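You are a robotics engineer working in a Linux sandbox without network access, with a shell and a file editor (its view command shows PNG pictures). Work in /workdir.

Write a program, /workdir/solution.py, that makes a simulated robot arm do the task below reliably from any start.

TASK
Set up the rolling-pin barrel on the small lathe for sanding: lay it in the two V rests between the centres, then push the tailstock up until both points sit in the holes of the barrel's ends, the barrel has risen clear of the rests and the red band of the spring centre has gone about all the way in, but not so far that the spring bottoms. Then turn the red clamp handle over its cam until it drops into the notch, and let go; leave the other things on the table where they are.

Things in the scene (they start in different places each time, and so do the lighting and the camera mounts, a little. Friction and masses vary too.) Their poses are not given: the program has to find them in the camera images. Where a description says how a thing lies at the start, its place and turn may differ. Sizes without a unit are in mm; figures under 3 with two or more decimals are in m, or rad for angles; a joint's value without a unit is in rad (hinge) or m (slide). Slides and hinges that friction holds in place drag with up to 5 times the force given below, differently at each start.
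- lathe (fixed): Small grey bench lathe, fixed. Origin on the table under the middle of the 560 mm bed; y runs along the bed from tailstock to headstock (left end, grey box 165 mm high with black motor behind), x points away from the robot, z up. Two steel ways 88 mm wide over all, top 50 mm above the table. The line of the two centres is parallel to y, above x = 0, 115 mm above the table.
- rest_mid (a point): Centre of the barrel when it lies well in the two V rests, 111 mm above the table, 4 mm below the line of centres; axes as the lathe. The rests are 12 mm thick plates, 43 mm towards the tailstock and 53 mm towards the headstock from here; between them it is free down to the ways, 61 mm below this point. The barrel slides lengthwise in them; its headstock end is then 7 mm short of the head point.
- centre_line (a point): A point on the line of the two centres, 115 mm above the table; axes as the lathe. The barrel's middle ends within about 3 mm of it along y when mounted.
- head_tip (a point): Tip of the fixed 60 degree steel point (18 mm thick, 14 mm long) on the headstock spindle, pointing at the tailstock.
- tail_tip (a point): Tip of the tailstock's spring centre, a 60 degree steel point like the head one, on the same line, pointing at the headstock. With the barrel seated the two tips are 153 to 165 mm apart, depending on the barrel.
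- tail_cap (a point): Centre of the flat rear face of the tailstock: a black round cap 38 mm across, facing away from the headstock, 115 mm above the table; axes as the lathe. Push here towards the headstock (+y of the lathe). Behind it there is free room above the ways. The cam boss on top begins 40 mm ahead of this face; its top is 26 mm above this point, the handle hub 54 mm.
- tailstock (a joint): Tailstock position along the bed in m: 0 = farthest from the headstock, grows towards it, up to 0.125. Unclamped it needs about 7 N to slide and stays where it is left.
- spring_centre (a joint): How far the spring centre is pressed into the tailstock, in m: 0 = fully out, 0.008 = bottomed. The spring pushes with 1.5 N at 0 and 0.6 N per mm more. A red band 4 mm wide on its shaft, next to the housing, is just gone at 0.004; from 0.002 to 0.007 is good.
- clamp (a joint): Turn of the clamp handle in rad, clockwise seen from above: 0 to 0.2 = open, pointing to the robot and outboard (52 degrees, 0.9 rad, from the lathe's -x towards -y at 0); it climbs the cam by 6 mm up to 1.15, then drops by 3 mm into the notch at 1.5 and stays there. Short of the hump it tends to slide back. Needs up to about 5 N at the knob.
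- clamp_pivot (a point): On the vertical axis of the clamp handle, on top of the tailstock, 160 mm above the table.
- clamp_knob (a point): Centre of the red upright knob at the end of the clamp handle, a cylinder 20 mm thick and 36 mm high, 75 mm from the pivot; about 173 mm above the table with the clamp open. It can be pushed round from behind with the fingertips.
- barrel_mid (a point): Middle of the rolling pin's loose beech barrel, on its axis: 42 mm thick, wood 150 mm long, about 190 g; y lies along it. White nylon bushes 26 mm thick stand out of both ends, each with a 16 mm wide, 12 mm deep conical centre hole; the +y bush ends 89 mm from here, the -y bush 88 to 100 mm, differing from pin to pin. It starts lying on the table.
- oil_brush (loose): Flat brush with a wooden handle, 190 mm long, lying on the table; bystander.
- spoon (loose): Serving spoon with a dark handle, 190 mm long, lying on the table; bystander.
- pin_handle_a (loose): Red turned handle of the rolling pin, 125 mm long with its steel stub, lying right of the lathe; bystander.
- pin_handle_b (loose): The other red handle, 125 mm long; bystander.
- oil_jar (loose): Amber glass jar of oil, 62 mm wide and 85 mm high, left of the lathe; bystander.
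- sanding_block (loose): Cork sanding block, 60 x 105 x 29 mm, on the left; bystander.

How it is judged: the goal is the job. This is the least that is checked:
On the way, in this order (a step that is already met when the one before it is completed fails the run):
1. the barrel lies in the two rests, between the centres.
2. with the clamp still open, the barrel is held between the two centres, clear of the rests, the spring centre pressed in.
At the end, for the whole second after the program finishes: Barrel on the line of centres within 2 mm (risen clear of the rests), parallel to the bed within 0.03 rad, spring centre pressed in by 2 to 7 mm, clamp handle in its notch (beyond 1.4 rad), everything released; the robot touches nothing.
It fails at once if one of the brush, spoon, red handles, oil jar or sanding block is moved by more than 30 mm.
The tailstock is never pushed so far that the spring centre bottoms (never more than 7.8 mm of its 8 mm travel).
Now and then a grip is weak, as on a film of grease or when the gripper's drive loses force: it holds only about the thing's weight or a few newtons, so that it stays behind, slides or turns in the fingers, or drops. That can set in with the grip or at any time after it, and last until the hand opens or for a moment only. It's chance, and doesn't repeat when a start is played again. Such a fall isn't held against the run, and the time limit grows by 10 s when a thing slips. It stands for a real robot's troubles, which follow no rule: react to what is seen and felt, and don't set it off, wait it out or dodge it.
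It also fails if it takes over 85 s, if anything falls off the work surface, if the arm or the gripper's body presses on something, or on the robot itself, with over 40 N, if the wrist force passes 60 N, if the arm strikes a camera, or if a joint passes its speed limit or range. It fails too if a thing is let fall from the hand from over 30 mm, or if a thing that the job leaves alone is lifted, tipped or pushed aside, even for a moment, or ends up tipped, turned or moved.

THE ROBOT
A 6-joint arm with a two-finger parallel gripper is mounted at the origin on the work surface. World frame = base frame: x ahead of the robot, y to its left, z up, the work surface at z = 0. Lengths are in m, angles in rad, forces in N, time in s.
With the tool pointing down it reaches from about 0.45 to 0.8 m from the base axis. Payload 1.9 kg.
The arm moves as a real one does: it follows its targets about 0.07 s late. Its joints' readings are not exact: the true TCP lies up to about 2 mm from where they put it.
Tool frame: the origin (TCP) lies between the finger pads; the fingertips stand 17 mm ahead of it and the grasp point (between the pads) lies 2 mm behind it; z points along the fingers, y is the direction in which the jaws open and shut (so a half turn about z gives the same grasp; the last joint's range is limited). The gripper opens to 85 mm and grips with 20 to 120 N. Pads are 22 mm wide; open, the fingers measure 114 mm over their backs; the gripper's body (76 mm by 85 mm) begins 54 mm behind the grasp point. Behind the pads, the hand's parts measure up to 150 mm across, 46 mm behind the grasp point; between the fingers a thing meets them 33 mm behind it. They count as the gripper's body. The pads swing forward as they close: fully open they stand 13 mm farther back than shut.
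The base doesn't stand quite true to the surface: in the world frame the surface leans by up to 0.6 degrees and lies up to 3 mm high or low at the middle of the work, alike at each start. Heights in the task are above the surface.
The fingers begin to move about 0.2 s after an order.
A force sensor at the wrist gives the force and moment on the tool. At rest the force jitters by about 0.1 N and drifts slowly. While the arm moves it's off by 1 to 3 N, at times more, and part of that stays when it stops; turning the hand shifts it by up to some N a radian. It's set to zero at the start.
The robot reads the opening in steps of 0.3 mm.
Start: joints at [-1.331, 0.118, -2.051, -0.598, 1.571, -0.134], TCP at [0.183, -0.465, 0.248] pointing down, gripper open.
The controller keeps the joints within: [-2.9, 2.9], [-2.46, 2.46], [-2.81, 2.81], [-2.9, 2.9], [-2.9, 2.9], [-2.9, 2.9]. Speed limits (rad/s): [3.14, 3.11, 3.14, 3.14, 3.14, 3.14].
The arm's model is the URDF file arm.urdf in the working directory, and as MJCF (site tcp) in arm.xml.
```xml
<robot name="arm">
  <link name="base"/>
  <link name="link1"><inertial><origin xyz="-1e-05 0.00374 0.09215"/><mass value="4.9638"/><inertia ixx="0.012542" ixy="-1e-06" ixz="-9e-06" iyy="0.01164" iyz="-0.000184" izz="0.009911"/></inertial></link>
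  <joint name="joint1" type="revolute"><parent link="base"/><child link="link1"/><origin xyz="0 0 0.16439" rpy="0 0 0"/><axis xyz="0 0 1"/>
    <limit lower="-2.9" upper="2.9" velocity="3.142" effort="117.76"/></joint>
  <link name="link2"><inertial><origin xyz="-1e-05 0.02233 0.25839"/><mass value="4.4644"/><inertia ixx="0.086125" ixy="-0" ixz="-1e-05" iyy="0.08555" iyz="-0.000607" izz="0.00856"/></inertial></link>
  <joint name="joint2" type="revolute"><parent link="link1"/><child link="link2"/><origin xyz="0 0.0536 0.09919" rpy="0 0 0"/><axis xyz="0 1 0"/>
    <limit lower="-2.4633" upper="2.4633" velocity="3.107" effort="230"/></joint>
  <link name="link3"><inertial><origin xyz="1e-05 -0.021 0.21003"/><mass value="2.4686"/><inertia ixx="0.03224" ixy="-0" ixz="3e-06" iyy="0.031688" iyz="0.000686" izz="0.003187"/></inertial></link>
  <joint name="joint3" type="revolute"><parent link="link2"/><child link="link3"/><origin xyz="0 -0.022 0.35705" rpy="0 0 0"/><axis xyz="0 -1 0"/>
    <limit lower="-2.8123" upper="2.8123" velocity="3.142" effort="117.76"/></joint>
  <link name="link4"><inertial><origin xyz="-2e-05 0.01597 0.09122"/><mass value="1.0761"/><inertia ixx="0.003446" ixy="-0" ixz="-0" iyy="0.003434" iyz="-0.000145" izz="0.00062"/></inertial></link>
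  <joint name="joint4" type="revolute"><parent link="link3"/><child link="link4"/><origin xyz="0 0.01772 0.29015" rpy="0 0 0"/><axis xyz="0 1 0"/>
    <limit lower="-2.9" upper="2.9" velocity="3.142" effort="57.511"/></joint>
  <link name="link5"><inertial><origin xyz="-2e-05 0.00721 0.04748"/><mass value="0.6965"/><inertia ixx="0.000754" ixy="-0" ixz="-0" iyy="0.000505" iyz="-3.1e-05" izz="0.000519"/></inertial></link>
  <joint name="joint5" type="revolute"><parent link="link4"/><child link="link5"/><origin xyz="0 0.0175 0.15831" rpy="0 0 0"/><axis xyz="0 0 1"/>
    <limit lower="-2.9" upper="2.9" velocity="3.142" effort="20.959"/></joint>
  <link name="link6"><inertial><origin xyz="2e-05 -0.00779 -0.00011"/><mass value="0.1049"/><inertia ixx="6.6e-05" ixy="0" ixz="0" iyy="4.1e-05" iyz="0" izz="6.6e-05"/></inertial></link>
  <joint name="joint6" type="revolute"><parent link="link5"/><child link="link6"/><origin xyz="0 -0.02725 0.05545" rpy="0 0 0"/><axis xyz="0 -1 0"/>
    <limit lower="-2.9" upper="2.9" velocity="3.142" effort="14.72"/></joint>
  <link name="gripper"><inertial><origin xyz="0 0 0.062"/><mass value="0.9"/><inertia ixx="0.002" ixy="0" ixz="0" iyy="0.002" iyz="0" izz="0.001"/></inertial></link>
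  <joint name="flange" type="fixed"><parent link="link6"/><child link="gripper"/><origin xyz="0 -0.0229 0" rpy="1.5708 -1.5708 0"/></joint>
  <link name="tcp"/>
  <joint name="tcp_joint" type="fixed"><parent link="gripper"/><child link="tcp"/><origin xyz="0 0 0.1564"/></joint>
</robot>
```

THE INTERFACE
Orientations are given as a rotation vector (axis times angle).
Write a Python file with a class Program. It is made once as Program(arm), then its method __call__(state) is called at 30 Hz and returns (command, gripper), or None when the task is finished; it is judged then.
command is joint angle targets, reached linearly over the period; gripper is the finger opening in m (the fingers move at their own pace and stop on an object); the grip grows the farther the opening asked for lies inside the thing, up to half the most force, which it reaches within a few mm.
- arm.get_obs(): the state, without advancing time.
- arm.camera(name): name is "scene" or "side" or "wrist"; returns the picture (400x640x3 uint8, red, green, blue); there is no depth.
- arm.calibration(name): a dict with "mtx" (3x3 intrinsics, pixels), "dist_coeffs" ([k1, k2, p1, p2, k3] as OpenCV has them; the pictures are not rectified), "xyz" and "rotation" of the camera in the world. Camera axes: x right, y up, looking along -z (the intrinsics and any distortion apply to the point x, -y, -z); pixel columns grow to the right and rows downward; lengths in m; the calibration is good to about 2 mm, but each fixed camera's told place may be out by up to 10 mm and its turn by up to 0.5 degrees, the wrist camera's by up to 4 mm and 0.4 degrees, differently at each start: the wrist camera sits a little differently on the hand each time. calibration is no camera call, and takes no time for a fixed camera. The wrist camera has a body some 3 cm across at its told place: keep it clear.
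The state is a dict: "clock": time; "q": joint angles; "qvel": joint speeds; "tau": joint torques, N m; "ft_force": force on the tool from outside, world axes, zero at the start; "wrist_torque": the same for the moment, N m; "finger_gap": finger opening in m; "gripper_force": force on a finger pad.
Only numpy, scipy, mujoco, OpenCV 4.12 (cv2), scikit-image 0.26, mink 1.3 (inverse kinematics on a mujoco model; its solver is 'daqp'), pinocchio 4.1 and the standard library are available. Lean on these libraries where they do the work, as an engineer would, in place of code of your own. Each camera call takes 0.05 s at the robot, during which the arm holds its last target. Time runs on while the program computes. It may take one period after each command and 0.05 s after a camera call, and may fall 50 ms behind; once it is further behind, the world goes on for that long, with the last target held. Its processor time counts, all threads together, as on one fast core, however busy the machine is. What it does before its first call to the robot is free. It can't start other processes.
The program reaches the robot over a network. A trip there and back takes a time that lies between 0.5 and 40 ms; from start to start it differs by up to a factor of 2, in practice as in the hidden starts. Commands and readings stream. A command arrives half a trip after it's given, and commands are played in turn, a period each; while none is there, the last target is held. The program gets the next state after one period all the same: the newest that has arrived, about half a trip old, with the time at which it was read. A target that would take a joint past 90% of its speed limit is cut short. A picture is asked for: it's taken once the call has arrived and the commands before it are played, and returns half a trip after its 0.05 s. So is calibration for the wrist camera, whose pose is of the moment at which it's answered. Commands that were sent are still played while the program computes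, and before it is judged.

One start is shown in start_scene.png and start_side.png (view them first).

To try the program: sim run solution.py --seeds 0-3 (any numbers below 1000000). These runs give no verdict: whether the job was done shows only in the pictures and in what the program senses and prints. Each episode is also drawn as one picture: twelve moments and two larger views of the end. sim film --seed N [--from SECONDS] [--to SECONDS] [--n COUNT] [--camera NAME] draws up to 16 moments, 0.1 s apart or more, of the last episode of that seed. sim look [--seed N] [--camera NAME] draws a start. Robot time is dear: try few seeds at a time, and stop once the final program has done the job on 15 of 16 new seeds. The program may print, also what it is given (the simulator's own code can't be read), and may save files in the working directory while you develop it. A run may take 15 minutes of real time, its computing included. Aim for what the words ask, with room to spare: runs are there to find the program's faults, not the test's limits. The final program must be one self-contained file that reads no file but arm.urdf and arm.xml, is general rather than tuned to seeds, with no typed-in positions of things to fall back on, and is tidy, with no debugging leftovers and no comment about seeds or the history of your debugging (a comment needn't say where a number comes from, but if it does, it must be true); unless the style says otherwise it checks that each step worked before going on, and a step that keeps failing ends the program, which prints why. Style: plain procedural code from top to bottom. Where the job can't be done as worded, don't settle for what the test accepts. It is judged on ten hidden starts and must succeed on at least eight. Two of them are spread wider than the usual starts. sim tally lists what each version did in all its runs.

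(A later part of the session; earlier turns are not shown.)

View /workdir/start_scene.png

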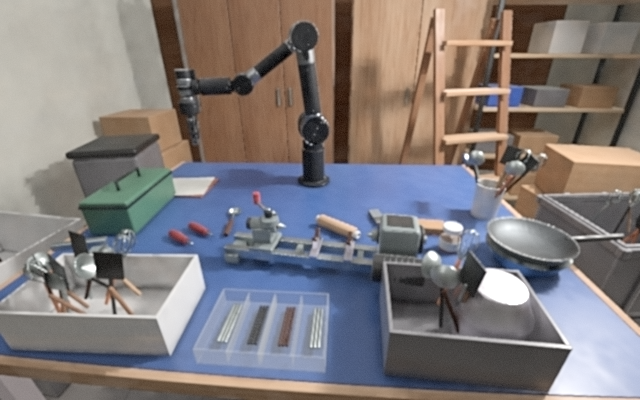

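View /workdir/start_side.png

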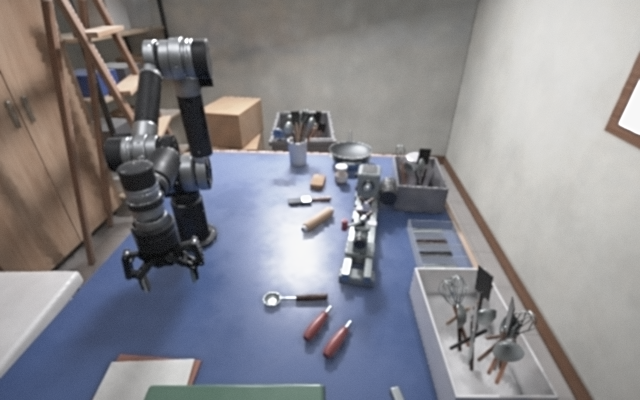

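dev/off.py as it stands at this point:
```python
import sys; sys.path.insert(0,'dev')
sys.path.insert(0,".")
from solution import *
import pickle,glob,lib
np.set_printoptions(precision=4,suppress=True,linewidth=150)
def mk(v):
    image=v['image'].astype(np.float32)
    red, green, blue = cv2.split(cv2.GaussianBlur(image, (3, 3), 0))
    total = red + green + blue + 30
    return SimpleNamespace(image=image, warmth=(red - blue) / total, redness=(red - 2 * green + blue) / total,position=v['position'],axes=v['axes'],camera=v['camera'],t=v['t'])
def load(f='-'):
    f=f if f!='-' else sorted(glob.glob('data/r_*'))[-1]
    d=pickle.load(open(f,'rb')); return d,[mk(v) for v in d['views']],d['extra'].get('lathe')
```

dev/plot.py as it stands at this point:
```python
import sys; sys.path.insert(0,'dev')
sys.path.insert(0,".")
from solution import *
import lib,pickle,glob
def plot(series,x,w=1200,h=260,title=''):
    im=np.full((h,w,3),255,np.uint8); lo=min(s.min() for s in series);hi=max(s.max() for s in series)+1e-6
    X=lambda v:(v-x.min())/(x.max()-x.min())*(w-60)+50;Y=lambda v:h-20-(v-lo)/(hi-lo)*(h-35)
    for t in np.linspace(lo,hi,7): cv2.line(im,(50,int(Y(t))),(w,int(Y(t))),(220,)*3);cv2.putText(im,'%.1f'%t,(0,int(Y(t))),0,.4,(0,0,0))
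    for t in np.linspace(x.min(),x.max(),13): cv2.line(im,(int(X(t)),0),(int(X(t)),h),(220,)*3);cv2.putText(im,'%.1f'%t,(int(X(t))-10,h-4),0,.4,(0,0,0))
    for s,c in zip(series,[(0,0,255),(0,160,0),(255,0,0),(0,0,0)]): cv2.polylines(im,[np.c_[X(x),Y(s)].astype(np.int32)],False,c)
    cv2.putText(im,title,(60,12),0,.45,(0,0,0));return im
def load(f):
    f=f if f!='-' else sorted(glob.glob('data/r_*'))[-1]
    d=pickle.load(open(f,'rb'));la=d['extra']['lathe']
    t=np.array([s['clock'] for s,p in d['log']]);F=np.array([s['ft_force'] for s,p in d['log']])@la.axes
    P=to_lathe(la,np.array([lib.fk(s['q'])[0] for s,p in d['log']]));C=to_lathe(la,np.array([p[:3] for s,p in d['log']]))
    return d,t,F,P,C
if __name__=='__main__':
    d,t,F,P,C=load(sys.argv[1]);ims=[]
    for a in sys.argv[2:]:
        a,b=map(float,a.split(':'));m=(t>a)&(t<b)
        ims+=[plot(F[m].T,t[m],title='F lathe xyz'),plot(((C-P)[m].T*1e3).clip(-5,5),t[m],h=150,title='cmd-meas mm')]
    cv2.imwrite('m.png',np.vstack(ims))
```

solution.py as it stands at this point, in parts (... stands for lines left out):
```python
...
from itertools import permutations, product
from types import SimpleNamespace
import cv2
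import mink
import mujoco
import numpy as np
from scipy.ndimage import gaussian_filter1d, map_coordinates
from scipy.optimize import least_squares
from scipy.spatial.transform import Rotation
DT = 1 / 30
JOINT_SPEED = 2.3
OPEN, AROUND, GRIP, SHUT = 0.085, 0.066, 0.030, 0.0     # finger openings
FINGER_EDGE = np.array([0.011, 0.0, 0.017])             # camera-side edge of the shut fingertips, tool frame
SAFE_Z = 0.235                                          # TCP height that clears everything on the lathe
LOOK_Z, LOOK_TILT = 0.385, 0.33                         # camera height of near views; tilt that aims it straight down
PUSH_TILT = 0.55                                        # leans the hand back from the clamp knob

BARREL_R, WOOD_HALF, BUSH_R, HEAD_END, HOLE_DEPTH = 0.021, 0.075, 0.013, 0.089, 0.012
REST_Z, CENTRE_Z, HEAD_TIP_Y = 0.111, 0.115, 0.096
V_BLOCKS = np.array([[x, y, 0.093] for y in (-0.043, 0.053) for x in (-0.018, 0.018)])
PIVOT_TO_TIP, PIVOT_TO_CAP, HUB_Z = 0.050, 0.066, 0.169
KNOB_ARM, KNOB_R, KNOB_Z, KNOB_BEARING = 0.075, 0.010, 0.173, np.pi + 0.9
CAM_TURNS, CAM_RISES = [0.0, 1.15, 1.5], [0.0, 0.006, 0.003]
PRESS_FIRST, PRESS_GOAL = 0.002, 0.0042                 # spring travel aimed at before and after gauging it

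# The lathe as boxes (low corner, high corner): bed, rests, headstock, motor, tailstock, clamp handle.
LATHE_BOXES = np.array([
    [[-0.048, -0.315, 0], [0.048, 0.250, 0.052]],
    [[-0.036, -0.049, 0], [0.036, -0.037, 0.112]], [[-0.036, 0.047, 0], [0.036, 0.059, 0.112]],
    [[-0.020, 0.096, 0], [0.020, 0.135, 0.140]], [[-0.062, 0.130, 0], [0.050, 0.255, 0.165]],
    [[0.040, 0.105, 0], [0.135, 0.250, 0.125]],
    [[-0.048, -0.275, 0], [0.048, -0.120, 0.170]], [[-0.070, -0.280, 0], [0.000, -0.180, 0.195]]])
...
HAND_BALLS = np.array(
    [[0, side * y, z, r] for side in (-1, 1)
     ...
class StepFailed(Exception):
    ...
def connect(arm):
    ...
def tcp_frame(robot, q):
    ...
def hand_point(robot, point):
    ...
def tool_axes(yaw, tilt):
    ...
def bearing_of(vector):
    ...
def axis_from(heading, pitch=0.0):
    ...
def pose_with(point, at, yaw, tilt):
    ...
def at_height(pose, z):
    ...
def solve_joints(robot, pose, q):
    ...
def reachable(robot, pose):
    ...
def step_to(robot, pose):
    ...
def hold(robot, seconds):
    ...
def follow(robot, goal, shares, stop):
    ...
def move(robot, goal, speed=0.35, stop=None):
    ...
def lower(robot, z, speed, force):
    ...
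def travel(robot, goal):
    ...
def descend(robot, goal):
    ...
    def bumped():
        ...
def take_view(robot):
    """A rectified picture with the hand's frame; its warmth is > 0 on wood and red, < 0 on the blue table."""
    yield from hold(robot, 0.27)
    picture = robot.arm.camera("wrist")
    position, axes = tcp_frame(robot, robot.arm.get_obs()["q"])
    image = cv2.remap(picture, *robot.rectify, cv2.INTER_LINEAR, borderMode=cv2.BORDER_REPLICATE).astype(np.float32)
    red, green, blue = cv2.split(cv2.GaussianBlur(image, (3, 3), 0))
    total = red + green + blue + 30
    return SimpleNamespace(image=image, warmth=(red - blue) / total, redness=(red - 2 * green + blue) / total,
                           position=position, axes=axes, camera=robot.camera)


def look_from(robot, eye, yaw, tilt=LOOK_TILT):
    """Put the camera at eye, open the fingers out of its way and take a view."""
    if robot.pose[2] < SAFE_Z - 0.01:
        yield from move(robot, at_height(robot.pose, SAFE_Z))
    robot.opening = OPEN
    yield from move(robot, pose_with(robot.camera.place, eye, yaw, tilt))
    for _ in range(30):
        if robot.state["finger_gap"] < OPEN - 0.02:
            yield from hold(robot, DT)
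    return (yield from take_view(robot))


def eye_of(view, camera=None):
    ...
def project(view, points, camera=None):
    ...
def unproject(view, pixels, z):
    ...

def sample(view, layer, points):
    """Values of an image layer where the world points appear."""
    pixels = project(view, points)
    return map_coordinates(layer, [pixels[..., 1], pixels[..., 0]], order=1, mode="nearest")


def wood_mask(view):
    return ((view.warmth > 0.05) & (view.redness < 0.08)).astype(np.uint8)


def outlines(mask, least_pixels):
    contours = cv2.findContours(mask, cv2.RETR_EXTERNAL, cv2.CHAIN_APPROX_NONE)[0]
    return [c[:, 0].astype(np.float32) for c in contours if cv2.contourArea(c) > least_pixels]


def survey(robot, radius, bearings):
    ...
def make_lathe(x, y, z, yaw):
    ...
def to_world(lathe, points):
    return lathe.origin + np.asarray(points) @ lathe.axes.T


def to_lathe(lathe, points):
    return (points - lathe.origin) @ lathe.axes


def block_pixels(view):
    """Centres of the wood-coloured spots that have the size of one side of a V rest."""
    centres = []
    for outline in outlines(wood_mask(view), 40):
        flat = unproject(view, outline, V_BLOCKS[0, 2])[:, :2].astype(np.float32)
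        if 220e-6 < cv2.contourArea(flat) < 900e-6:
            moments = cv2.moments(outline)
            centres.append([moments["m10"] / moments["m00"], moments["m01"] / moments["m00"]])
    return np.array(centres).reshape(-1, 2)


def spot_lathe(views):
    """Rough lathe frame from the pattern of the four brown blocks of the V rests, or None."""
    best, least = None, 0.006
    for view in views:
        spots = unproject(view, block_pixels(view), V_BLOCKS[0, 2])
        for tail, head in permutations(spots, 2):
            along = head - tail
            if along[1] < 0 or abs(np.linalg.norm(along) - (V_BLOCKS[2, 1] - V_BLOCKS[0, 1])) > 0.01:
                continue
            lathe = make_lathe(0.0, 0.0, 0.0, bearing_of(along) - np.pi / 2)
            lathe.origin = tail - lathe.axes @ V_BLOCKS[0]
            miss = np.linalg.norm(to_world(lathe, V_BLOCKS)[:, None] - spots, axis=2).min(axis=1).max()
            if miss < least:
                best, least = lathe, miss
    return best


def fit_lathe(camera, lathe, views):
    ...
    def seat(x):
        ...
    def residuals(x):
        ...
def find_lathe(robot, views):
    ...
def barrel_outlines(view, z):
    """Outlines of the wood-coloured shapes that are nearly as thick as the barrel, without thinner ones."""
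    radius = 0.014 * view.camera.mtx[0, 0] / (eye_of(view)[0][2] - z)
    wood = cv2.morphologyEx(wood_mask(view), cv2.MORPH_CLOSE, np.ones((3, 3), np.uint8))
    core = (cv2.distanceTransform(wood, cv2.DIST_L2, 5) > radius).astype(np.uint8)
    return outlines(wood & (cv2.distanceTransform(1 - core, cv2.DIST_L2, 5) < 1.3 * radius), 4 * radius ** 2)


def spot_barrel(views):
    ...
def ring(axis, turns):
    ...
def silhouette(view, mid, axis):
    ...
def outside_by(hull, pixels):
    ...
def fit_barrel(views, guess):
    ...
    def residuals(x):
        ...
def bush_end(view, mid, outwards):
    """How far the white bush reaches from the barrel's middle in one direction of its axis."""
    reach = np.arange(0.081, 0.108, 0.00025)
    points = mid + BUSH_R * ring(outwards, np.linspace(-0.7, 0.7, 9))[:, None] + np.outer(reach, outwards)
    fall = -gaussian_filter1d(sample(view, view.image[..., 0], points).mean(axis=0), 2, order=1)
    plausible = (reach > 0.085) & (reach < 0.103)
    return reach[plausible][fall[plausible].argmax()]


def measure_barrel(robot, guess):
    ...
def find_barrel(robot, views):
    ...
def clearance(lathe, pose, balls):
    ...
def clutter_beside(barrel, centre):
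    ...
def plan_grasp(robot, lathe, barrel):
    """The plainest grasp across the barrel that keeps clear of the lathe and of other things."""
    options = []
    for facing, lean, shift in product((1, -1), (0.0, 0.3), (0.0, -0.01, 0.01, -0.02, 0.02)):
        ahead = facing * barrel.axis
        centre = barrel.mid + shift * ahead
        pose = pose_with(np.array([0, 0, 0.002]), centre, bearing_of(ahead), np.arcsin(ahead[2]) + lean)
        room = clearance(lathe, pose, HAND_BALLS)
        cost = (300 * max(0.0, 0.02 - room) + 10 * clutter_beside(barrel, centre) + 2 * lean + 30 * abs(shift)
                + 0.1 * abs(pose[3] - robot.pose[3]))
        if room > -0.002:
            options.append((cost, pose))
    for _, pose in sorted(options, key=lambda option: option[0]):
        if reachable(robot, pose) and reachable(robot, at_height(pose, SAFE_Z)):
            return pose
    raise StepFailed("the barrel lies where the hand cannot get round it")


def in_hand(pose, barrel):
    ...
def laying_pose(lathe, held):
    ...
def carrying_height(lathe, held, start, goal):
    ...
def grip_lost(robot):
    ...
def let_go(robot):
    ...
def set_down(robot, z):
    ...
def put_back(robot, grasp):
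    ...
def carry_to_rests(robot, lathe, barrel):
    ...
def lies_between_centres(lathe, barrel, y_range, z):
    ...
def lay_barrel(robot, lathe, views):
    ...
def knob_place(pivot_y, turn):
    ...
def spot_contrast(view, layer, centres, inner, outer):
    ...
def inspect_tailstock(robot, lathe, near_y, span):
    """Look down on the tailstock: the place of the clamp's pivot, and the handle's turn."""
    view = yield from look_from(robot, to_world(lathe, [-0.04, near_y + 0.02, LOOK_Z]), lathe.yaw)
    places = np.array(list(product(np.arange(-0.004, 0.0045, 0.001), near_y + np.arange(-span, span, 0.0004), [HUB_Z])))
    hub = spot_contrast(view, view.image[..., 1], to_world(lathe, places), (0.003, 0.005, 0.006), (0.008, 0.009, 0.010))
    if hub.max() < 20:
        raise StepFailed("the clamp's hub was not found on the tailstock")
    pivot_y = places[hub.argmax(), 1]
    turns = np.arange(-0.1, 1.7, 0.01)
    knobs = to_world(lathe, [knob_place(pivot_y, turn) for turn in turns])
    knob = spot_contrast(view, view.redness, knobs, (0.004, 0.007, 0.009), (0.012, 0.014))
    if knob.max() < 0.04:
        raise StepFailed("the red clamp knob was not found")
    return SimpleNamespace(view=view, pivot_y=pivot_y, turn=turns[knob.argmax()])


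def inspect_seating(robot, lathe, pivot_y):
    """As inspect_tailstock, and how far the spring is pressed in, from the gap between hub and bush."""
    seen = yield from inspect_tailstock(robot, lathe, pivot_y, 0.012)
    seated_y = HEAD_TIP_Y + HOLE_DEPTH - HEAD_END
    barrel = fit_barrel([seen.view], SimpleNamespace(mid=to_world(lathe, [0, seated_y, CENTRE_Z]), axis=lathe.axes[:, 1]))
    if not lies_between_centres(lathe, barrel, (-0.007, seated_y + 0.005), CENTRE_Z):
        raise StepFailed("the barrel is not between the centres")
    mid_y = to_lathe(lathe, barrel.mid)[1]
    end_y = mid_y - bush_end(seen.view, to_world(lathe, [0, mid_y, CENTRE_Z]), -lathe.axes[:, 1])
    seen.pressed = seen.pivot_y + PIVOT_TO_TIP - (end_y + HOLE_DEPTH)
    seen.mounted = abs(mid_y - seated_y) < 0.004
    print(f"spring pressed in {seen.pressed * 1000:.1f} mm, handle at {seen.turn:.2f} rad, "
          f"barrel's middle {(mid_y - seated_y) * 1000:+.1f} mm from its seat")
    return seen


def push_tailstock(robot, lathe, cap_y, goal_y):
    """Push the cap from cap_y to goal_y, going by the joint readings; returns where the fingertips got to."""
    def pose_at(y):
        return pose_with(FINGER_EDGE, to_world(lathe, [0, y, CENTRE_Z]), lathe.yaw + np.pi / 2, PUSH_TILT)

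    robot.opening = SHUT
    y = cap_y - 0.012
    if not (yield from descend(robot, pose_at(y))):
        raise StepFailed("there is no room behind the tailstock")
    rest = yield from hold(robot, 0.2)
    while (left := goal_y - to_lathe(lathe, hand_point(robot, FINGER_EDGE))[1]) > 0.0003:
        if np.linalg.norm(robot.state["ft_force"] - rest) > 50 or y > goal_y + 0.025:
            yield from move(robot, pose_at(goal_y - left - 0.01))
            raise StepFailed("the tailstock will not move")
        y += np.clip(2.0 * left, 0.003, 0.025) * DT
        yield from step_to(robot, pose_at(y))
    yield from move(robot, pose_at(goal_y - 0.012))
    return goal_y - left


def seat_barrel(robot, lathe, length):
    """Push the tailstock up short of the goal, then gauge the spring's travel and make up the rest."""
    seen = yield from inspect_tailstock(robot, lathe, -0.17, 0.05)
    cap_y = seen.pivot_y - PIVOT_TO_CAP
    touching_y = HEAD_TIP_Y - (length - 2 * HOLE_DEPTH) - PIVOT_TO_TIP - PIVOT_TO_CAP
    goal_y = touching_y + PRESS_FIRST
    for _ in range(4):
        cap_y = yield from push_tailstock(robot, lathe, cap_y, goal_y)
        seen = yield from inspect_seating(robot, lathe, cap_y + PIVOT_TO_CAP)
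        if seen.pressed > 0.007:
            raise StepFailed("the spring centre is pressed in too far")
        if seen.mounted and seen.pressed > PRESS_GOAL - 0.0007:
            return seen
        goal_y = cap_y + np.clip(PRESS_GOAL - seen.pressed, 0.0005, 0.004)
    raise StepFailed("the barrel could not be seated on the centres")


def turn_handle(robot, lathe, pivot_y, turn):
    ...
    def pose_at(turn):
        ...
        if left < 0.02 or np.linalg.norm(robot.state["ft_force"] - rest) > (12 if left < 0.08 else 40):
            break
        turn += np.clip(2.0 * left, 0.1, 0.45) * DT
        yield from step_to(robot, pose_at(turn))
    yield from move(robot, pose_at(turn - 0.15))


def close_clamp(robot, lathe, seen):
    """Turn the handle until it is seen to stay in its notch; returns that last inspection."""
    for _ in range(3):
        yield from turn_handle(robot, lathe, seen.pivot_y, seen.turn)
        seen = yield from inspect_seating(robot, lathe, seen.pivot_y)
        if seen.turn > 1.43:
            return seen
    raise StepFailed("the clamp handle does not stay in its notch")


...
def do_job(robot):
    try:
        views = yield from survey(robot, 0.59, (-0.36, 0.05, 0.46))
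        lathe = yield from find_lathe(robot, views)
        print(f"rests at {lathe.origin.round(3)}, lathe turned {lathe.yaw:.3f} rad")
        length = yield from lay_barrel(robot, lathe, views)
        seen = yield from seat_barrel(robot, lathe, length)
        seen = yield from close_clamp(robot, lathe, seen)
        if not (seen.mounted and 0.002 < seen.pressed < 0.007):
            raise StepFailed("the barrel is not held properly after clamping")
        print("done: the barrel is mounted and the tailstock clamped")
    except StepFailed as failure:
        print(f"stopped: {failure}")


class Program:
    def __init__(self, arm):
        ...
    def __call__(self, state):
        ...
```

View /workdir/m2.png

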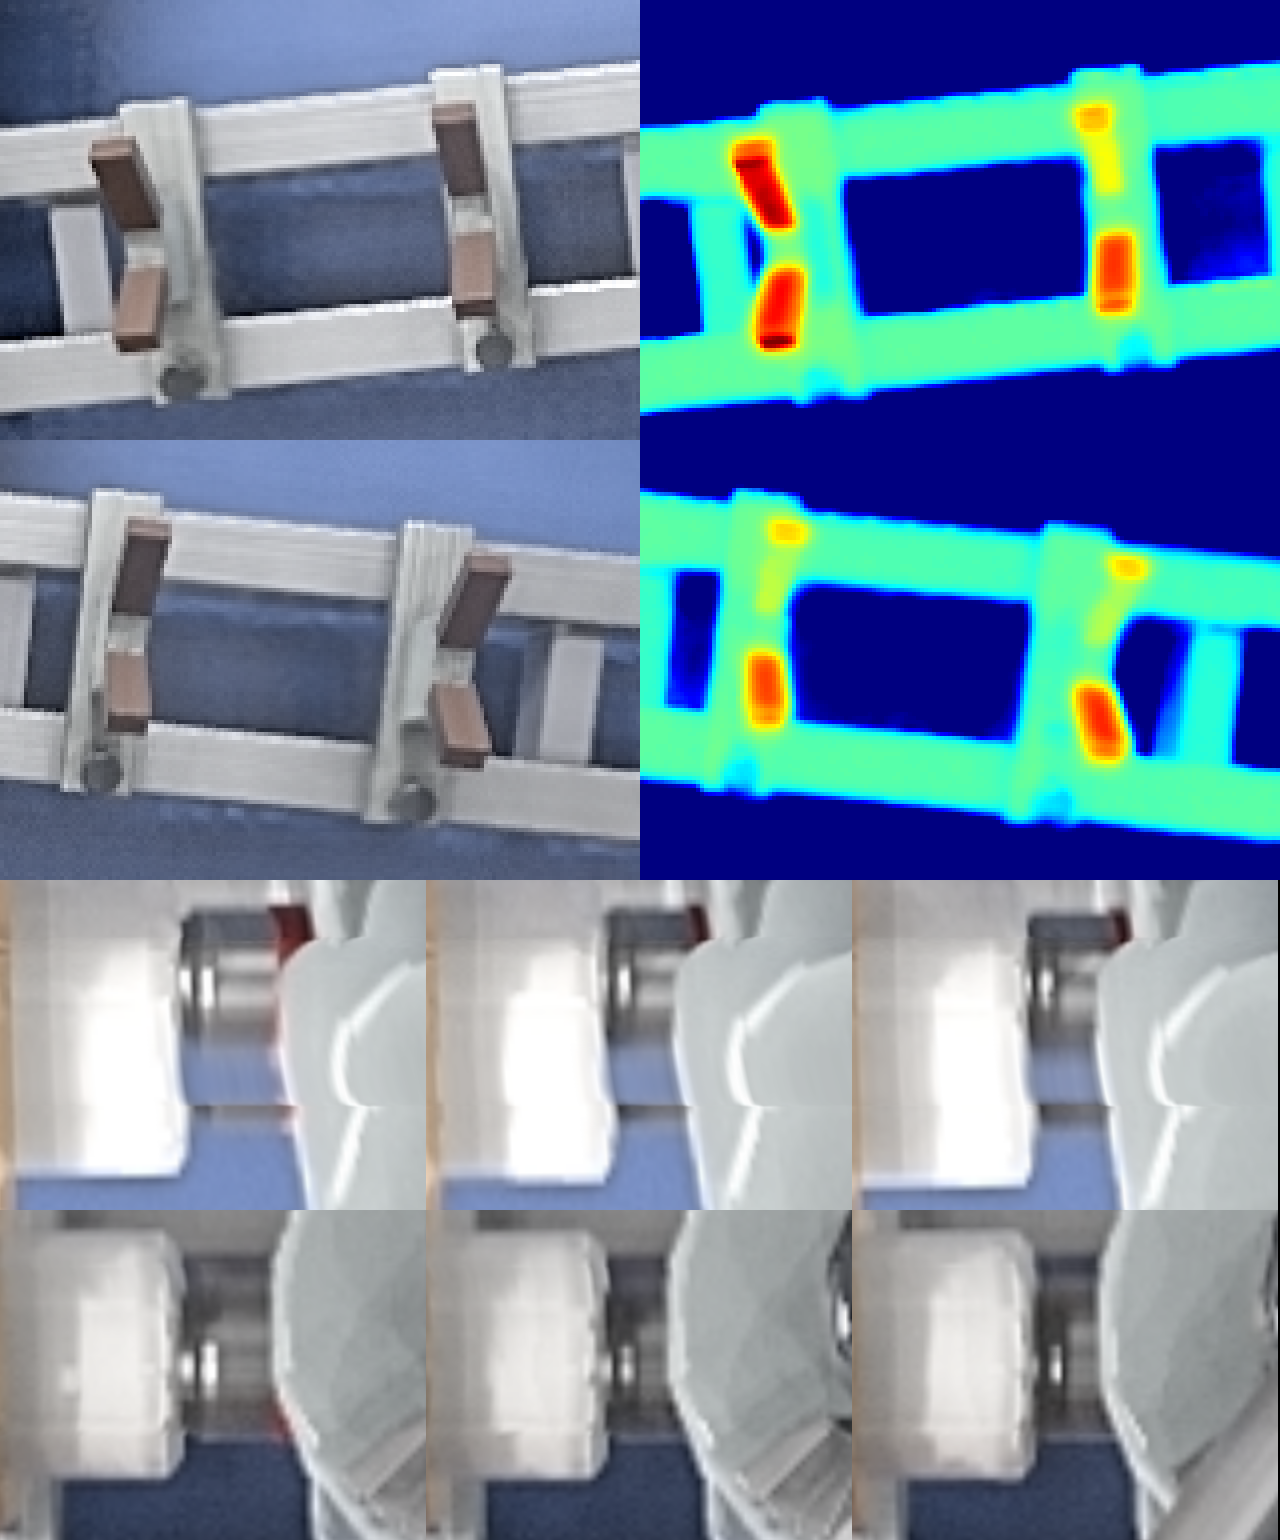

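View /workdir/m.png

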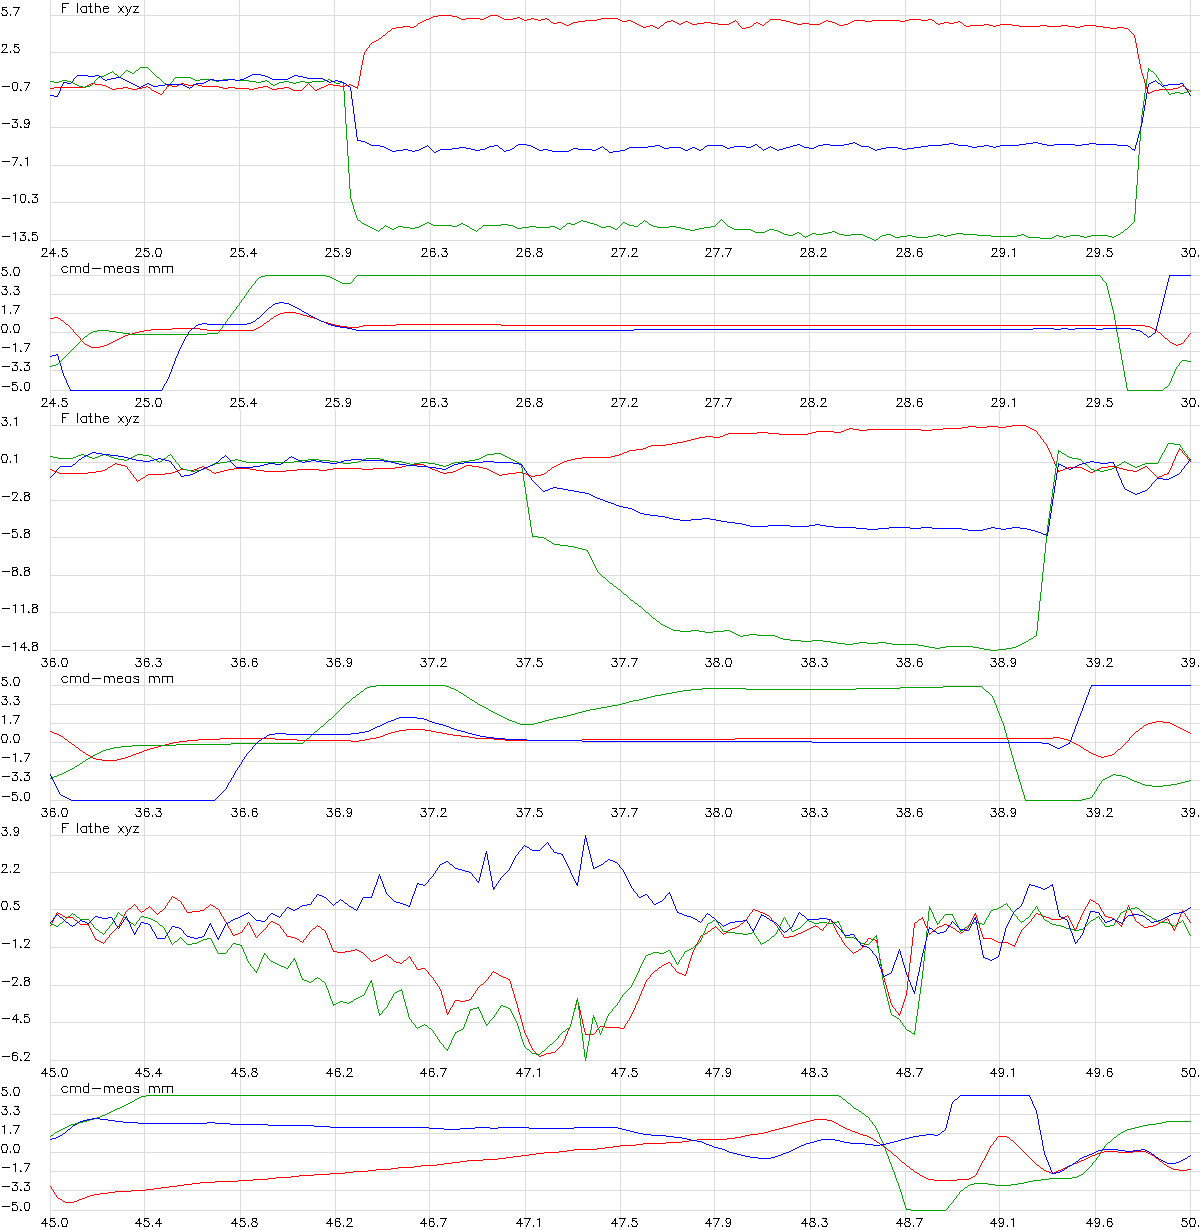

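```bash
cd /workdir; cat > dev/g5.py <<'E'
from off import *
from plot import plot
d,V,la=load('data/r_17992184642_0.pkl')
def c(a,x,y,w=160,h=90,k=4): return cv2.resize(a[y:y+h,x:x+w],None,fx=k,fy=k,interpolation=cv2.INTER_NEAREST)
def wm(v):
    r,g,b=cv2.split(cv2.GaussianBlur(v.image,(3,3),0)); return cv2.applyColorMap(np.clip(128+(r-g)/(r+g+b+30)*2000,0,255).astype(np.uint8),cv2.COLORMAP_JET)
rows=[np.hstack([c(wm(V[i]),x,y) for i,x,y in ((1,150,95),(2,365,80))])]
d,V,la=load('data/r_17992185218_137.pkl')
rows.append(np.hstack([c(wm(V[i]),x,y) for i,x,y in ((1,280,85),(2,430,110))]))
y=np.arange(-.085,-.06,.00025)
for i in (10,12,14):
    v=V[i];ps=[]
    for ts in ((-1.1,-.7),(-.3,.3),(.7,1.1)):
        P=to_world(la,[0,0,.115])+BUSH_R*ring(la.axes[:,1],np.linspace(*ts,5))[:,None]+np.outer(y,la.axes[:,1])
        ps.append(sample(v,v.image[...,0],P).mean(0))
    rows.append(plot(ps,y*1e3,w=1280,h=200))
    places=np.array(list(product(np.arange(-0.004,0.0045,0.001),-.11+np.arange(-.012,.012,0.0001),[HUB_Z])))
    h=spot_contrast(v,v.image[...,1],to_world(la,places),(0.003,0.005,0.006),(0.008,0.009,0.010));print(places[h.argmax()],h.max())
rows.append(plot([h.reshape(9,-1)[k] for k in (3,4,5)],places[:240,1]*1e3,w=1280,h=200))
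cv2.imwrite('m2.png',np.vstack(rows))
E
python dev/g5.py
```

View /workdir/m2.png

```text
[-0.001  -0.1108  0.169 ] 92.59487
[-0.001  -0.1075  0.169 ] 93.31298
[ 0.     -0.1082  0.169 ] 95.78212
```

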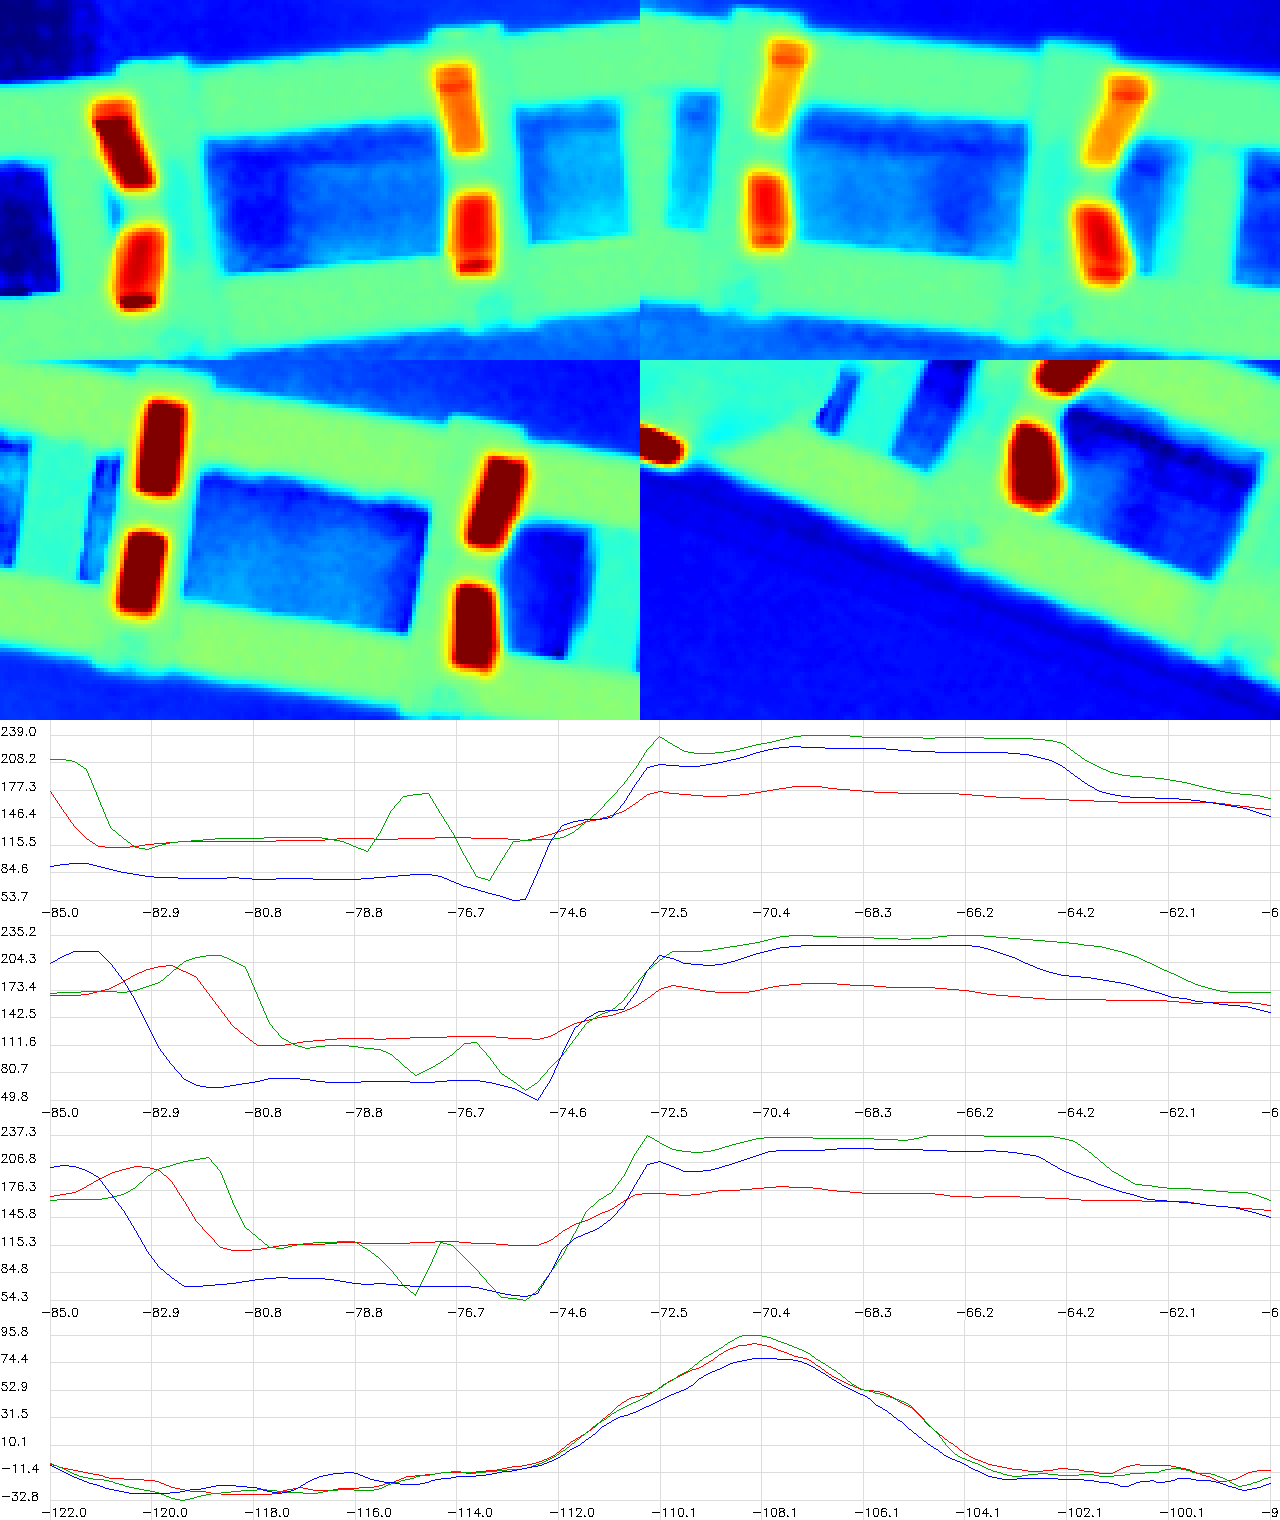

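```bash
cd /workdir; python - <<'E'
s=open('solution.py').read()
def rep(a,b):
    global s
    assert s.count(a)==1,(s.count(a),a); s=s.replace(a,b)
rep("PIVOT_TO_TIP, PIVOT_TO_CAP, HUB_Z = 0.050, 0.066, 0.169","PIVOT_TO_TIP, PIVOT_TO_CAP, HUB_Z = 0.0476, 0.066, 0.169")
rep("PRESS_FIRST, PRESS_GOAL = 0.002, 0.0042 ","PRESS_FIRST, PRESS_GOAL = 0.0025, 0.0043")
rep('''    """A rectified picture with the hand's frame; its warmth is > 0 on wood and red, < 0 on the blue table."""
''','''    """A rectified picture with the hand's frame and colour layers that are 0 on grey, < 0 on the blue table."""
''')
a=s.index("    image = cv2.remap(picture"); b=s.index("def look_from")
s=s[:a]+'''    image = cv2.remap(picture, *robot.rectify, cv2.INTER_LINEAR, borderMode=cv2.BORDER_REPLICATE).astype(np.float32)
    red, green, blue = cv2.split(cv2.GaussianBlur(image, (3, 3), 0))
    total = red + green + blue + 30
    return SimpleNamespace(image=image, warmth=(red - blue) / total, redness=(red - green) / total,
                           position=position, axes=axes, camera=robot.camera)


'''+s[b:]
a=s.index("def wood_mask"); b=s.index("def outlines")
s=s[:a]+s[b:]
rep("    wood = cv2.morphologyEx(wood_mask(view), cv2.MORPH_CLOSE, np.ones((3, 3), np.uint8))\n",
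"""    wood = ((view.warmth > 0.04) & (view.redness < 0.85 * view.warmth)).astype(np.uint8)
    wood = cv2.morphologyEx(wood, cv2.MORPH_CLOSE, np.ones((3, 3), np.uint8))
""")
a=s.index("def block_pixels"); b=s.index("def spot_lathe")
s=s[:a]+'''def block_pixels(view):
    """Centres of the brown spots that have the size of one side of a V rest, each cut at half its own level."""
    centres = []
    for level in (0.012, 0.02, 0.03, 0.045):
        _, labels, stats, middles = cv2.connectedComponentsWithStats((view.redness > level).astype(np.uint8))
        for label in np.flatnonzero((stats[:, 4] > 60) & (stats[:, 4] < 2000)):
            x, y, width, height, area = stats[label]
            window = np.s_[y:y + height, x:x + width]
            own_level = np.percentile(view.redness[window][labels[window] == label], 75)
            spot, right, below = unproject(view, middles[label] + [[0, 0], [1, 0], [0, 1]], V_BLOCKS[0, 2])
            if 200e-6 < area * np.linalg.norm(np.cross(right - spot, below - spot)) < 800e-6:
                centres.append((abs(np.log(2 * level / own_level)), middles[label]))
    kept = []
    for _, centre in sorted(centres, key=lambda entry: entry[0]):
        if all(np.linalg.norm(centre - other) > 10 for other in kept):
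            kept.append(centre)
    return np.array(kept).reshape(-1, 2)


'''+s[b:]
rep("mean(axis=0), 2, order=1)","mean(axis=0), 4, order=1)")
rep("reach = np.arange(0.081, 0.108, 0.00025)","reach = np.arange(0.080, 0.108, 0.00025)")
rep("(0.0, -0.01, 0.01, -0.02, 0.02))","(0.0, 0.008, 0.016, -0.012))")
rep("2 * lean + 30 * abs(shift)\n                + 0.1 * abs(pose[3] - robot.pose[3]))","2 * lean\n                + 30 * abs(shift - 0.03 * lean) + 0.1 * abs(pose[3] - robot.pose[3]))")
rep("near_y + 0.02, LOOK_Z","near_y + 0.028, LOOK_Z")
rep("np.arange(-span, span, 0.0004)","np.arange(-span, span, 0.0003)")
rep("def inspect_seating(robot, lathe, pivot_y):","def inspect_seating(robot, lathe, pivot_y, length):")
a=s.index("    seated_y = HEAD_TIP_Y + HOLE_DEPTH - HEAD_END"); b=s.index("def push_tailstock")
s=s[:a]+'''    seat_y = HEAD_TIP_Y + HOLE_DEPTH - HEAD_END
    seat = SimpleNamespace(mid=to_world(lathe, [0, seat_y, CENTRE_Z]), axis=lathe.axes[:, 1])
    if not lies_between_centres(lathe, fit_barrel([seen.view], seat), (seat_y - 0.008, seat_y + 0.008), CENTRE_Z):
        raise StepFailed("the barrel has not come onto the centres")
    reach = bush_end(seen.view, seat.mid, -seat.axis)
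    short = reach + HEAD_END - length
    seen.pressed = seen.pivot_y + PIVOT_TO_TIP - (seat_y - reach + HOLE_DEPTH)
    seen.mounted = short < 0.003
    print(f"spring pressed in {seen.pressed * 1000:.1f} mm, barrel {short * 1000:+.1f} mm short of its seat, "
          f"handle at {seen.turn:.2f} rad")
    return seen


'''+s[b:]
rep("inspect_seating(robot, lathe, cap_y + PIVOT_TO_CAP)","inspect_seating(robot, lathe, cap_y + PIVOT_TO_CAP, length)")
rep("inspect_seating(robot, lathe, seen.pivot_y)","inspect_seating(robot, lathe, seen.pivot_y, length)")
rep("def close_clamp(robot, lathe, seen):","def close_clamp(robot, lathe, length, seen):")
rep("close_clamp(robot, lathe, seen)\n","close_clamp(robot, lathe, length, seen)\n")
open('solution.py','w').write(s)
E
sed -i 's/redness=(red - 2 \* green + blue)/redness=(red - green)/' dev/off.py
sed -i 's/lathe,p)/lathe,p,l)/' dev/band.py
cat >> dev/rec.py <<'E'
_ls=least_squares
def least_squares(f,x,**k):
    r=_ls(f,x,**k)
    if len(x)==10: print('  lathe fit',(r.x[4:]*1e3).round(1),(len(r.fun)-7)//2,np.median(abs(r.fun[:-7])*.5).round(2),abs(r.fun[:-7]*.5).max().round(1))
    return r
_pg=plan_grasp
def plan_grasp(robot,lathe,b):
    p=_pg(robot,lathe,b); print('  grasp',p.round(3),'room',clearance(lathe,p,HAND_BALLS).round(3),'held',in_hand(p,b).mid.round(3)); return p
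E
cat > dev/g6.py <<'E'
from off import *
import time
for f in sorted(glob.glob('data/r_*')):
    d,V,la=load(f); t=time.time(); l=spot_lathe(V[:3]); print(f,l and (l.origin,l.yaw),time.time()-t,[len(block_pixels(v)) for v in V[:5]],spot_barrel(V[:3]))
    if la: 
        l2=fit_lathe(V[0].camera,l,V[:5]);print(l2.origin-la.origin,l2.yaw-la.yaw)
E
python dev/g6.py; cat solution.py dev/rec.py dev/band.py > dev/t.py; sim run dev/t.py --seeds 1,3,4
```

```text
data/r_17992180830.pkl (array([ 0.6287,  0.0769, -0.    ]), np.float64(-0.13959008613994217)) 0.034035682678222656 [5, 6, 5, 6, 6] namespace(mid=array([ 0.3908, -0.1999,  0.021 ]), axis=array([0.7694, 0.6387, 0.    ]))
[ 0.0001 -0.     -0.0003] 0.000982481883456704
data/r_17992184642_0.pkl (array([ 0.6122,  0.1365, -0.    ]), np.float64(0.13152753738594858)) 0.021306753158569336 [4, 5, 5, 8, 8] namespace(mid=array([ 0.4488, -0.0467,  0.021 ]), axis=array([0.9326, 0.361 , 0.    ]))
data/r_17992185218_137.pkl (array([ 0.6345, -0.0137, -0.    ]), np.float64(-0.1185054548176625)) 0.03270077705383301 [5, 6, 5, 4, 6] namespace(mid=array([ 0.4767, -0.2678,  0.021 ]), axis=array([0.1514, 0.9885, 0.    ]))
[ 0.     -0.0001 -0.0002] 0.0014460717672290652
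seed 1: ran (65.13 s, 0.07 s of it while the program computed)
  peaks (forces smoothed over 0.04 s; joint_speed as a share of its limit): {'wrist_N': 18.62, 'joint_speed': 0.73}
  printed:
    7.4   lathe fit [ 1.5  1.7  1.2  1.   3.5 -1.8] 18 0.36 1.0
    7.4 rests at [0.616 0.134 0.002], lathe turned 0.133 rad
    9.6 barrel at [ 0.458 -0.049  0.017], bushes reach [0.0895 0.0898]
    9.6   grasp [ 0.458 -0.049  0.019 -2.764  0.02 ] room 0.063 held [-0.    -0.     0.002]
    21.9 barrel lies in the rests at [ 0.0003 -0.0012  0.1094]
    30.9   push -0.2518 -0.1704 -0.1706
    33.3 spring pressed in 1.0 mm, barrel -2.5 mm short of its seat, handle at 0.18 rad
    40.4   push -0.1706 -0.1672 -0.1675
    42.7 spring pressed in 2.6 mm, barrel -2.8 mm short of its seat, handle at 0.18 rad
    50.1   push -0.1675 -0.1658 -0.1661
    52.5 spring pressed in 4.0 mm, barrel -2.8 mm short of its seat, handle at 0.18 rad
    62.1 spring pressed in 4.6 mm, barrel -2.5 mm short of its seat, handle at 1.50 rad
    63.8 done: the barrel is mounted and the tailstock clamped
    63.8 data/r_17992187493_1343.pkl
seed 3: stopped at 85.00 s: out of time (85.0 s, 0.07 s of it while the program computed)
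  peaks (forces smoothed over 0.04 s; joint_speed as a share of its limit): {'wrist_N': 27.81, 'joint_speed': 0.68}
  printed:
    7.5   lathe fit [-0.5 -1.   2.9  0.9  5.8 -4.8] 20 0.25 5.3
    7.5 rests at [ 0.564 -0.025  0.001], lathe turned 0.023 rad
    10.0 barrel at [0.479 0.33  0.019], bushes reach [0.0893 0.0953]
    10.0   grasp [ 0.479  0.33   0.021  0.994 -0.026] room 0.054 held [-0.    -0.     0.002]
    20.7 the barrel does not lie well in the rests
    31.7   grasp [ 0.565 -0.034  0.115 -1.552 -0.025] room 0.019 held [-0.008  0.     0.002]
    36.2 the barrel has moved in the fingers; allowing for it
    41.0 the barrel does not lie well in the rests
    51.9   grasp [ 0.565 -0.027  0.115 -1.551 -0.02 ] room 0.026 held [-0.    -0.     0.002]
    60.9 the barrel does not lie well in the rests
    71.9   grasp [ 0.565 -0.034  0.115 -1.552 -0.022] room 0.019 held [-0.008  0.     0.002]
    76.5 the barrel has moved in the fingers; allowing for it
    80.6 the barrel does not lie well in the rests
seed 4: ran (42.05 s, 0.13 s of it while the program computed)
  peaks (forces smoothed over 0.04 s; joint_speed as a share of its limit): {'wrist_N': 16.48, 'joint_speed': 0.71}
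  printed:
    7.3   lathe fit [-0.6 -0.9 -1.2  0.3  3.7 -3.6] 20 0.36 6.5
    7.3 rests at [ 0.644  0.097 -0.001], lathe turned -0.126 rad
    9.6 barrel at [0.456 0.081 0.015], bushes reach [0.091  0.0988]
    9.6   grasp [ 0.456  0.081  0.017  0.136 -0.023] room 0.046 held [-0.     0.     0.002]
    20.0 barrel lies in the rests at [ 0.0006 -0.      0.1114]
    28.8   push -0.253 -0.1809 -0.1811
    31.2 spring pressed in 1.1 mm, barrel -1.8 mm short of its seat, handle at 0.05 rad
    38.2   push -0.1811 -0.1779 -0.1782
    40.6 stopped: the barrel has not come onto the centres
    40.6 data/r_17992187100_965.pkl
seed 1 drawn, picture: /workdir/pics/film_9_1.png
seed 3 drawn, picture: /workdir/pics/film_9_3.png
seed 4 drawn, picture: /workdir/pics/film_9_4.png
3 run
```

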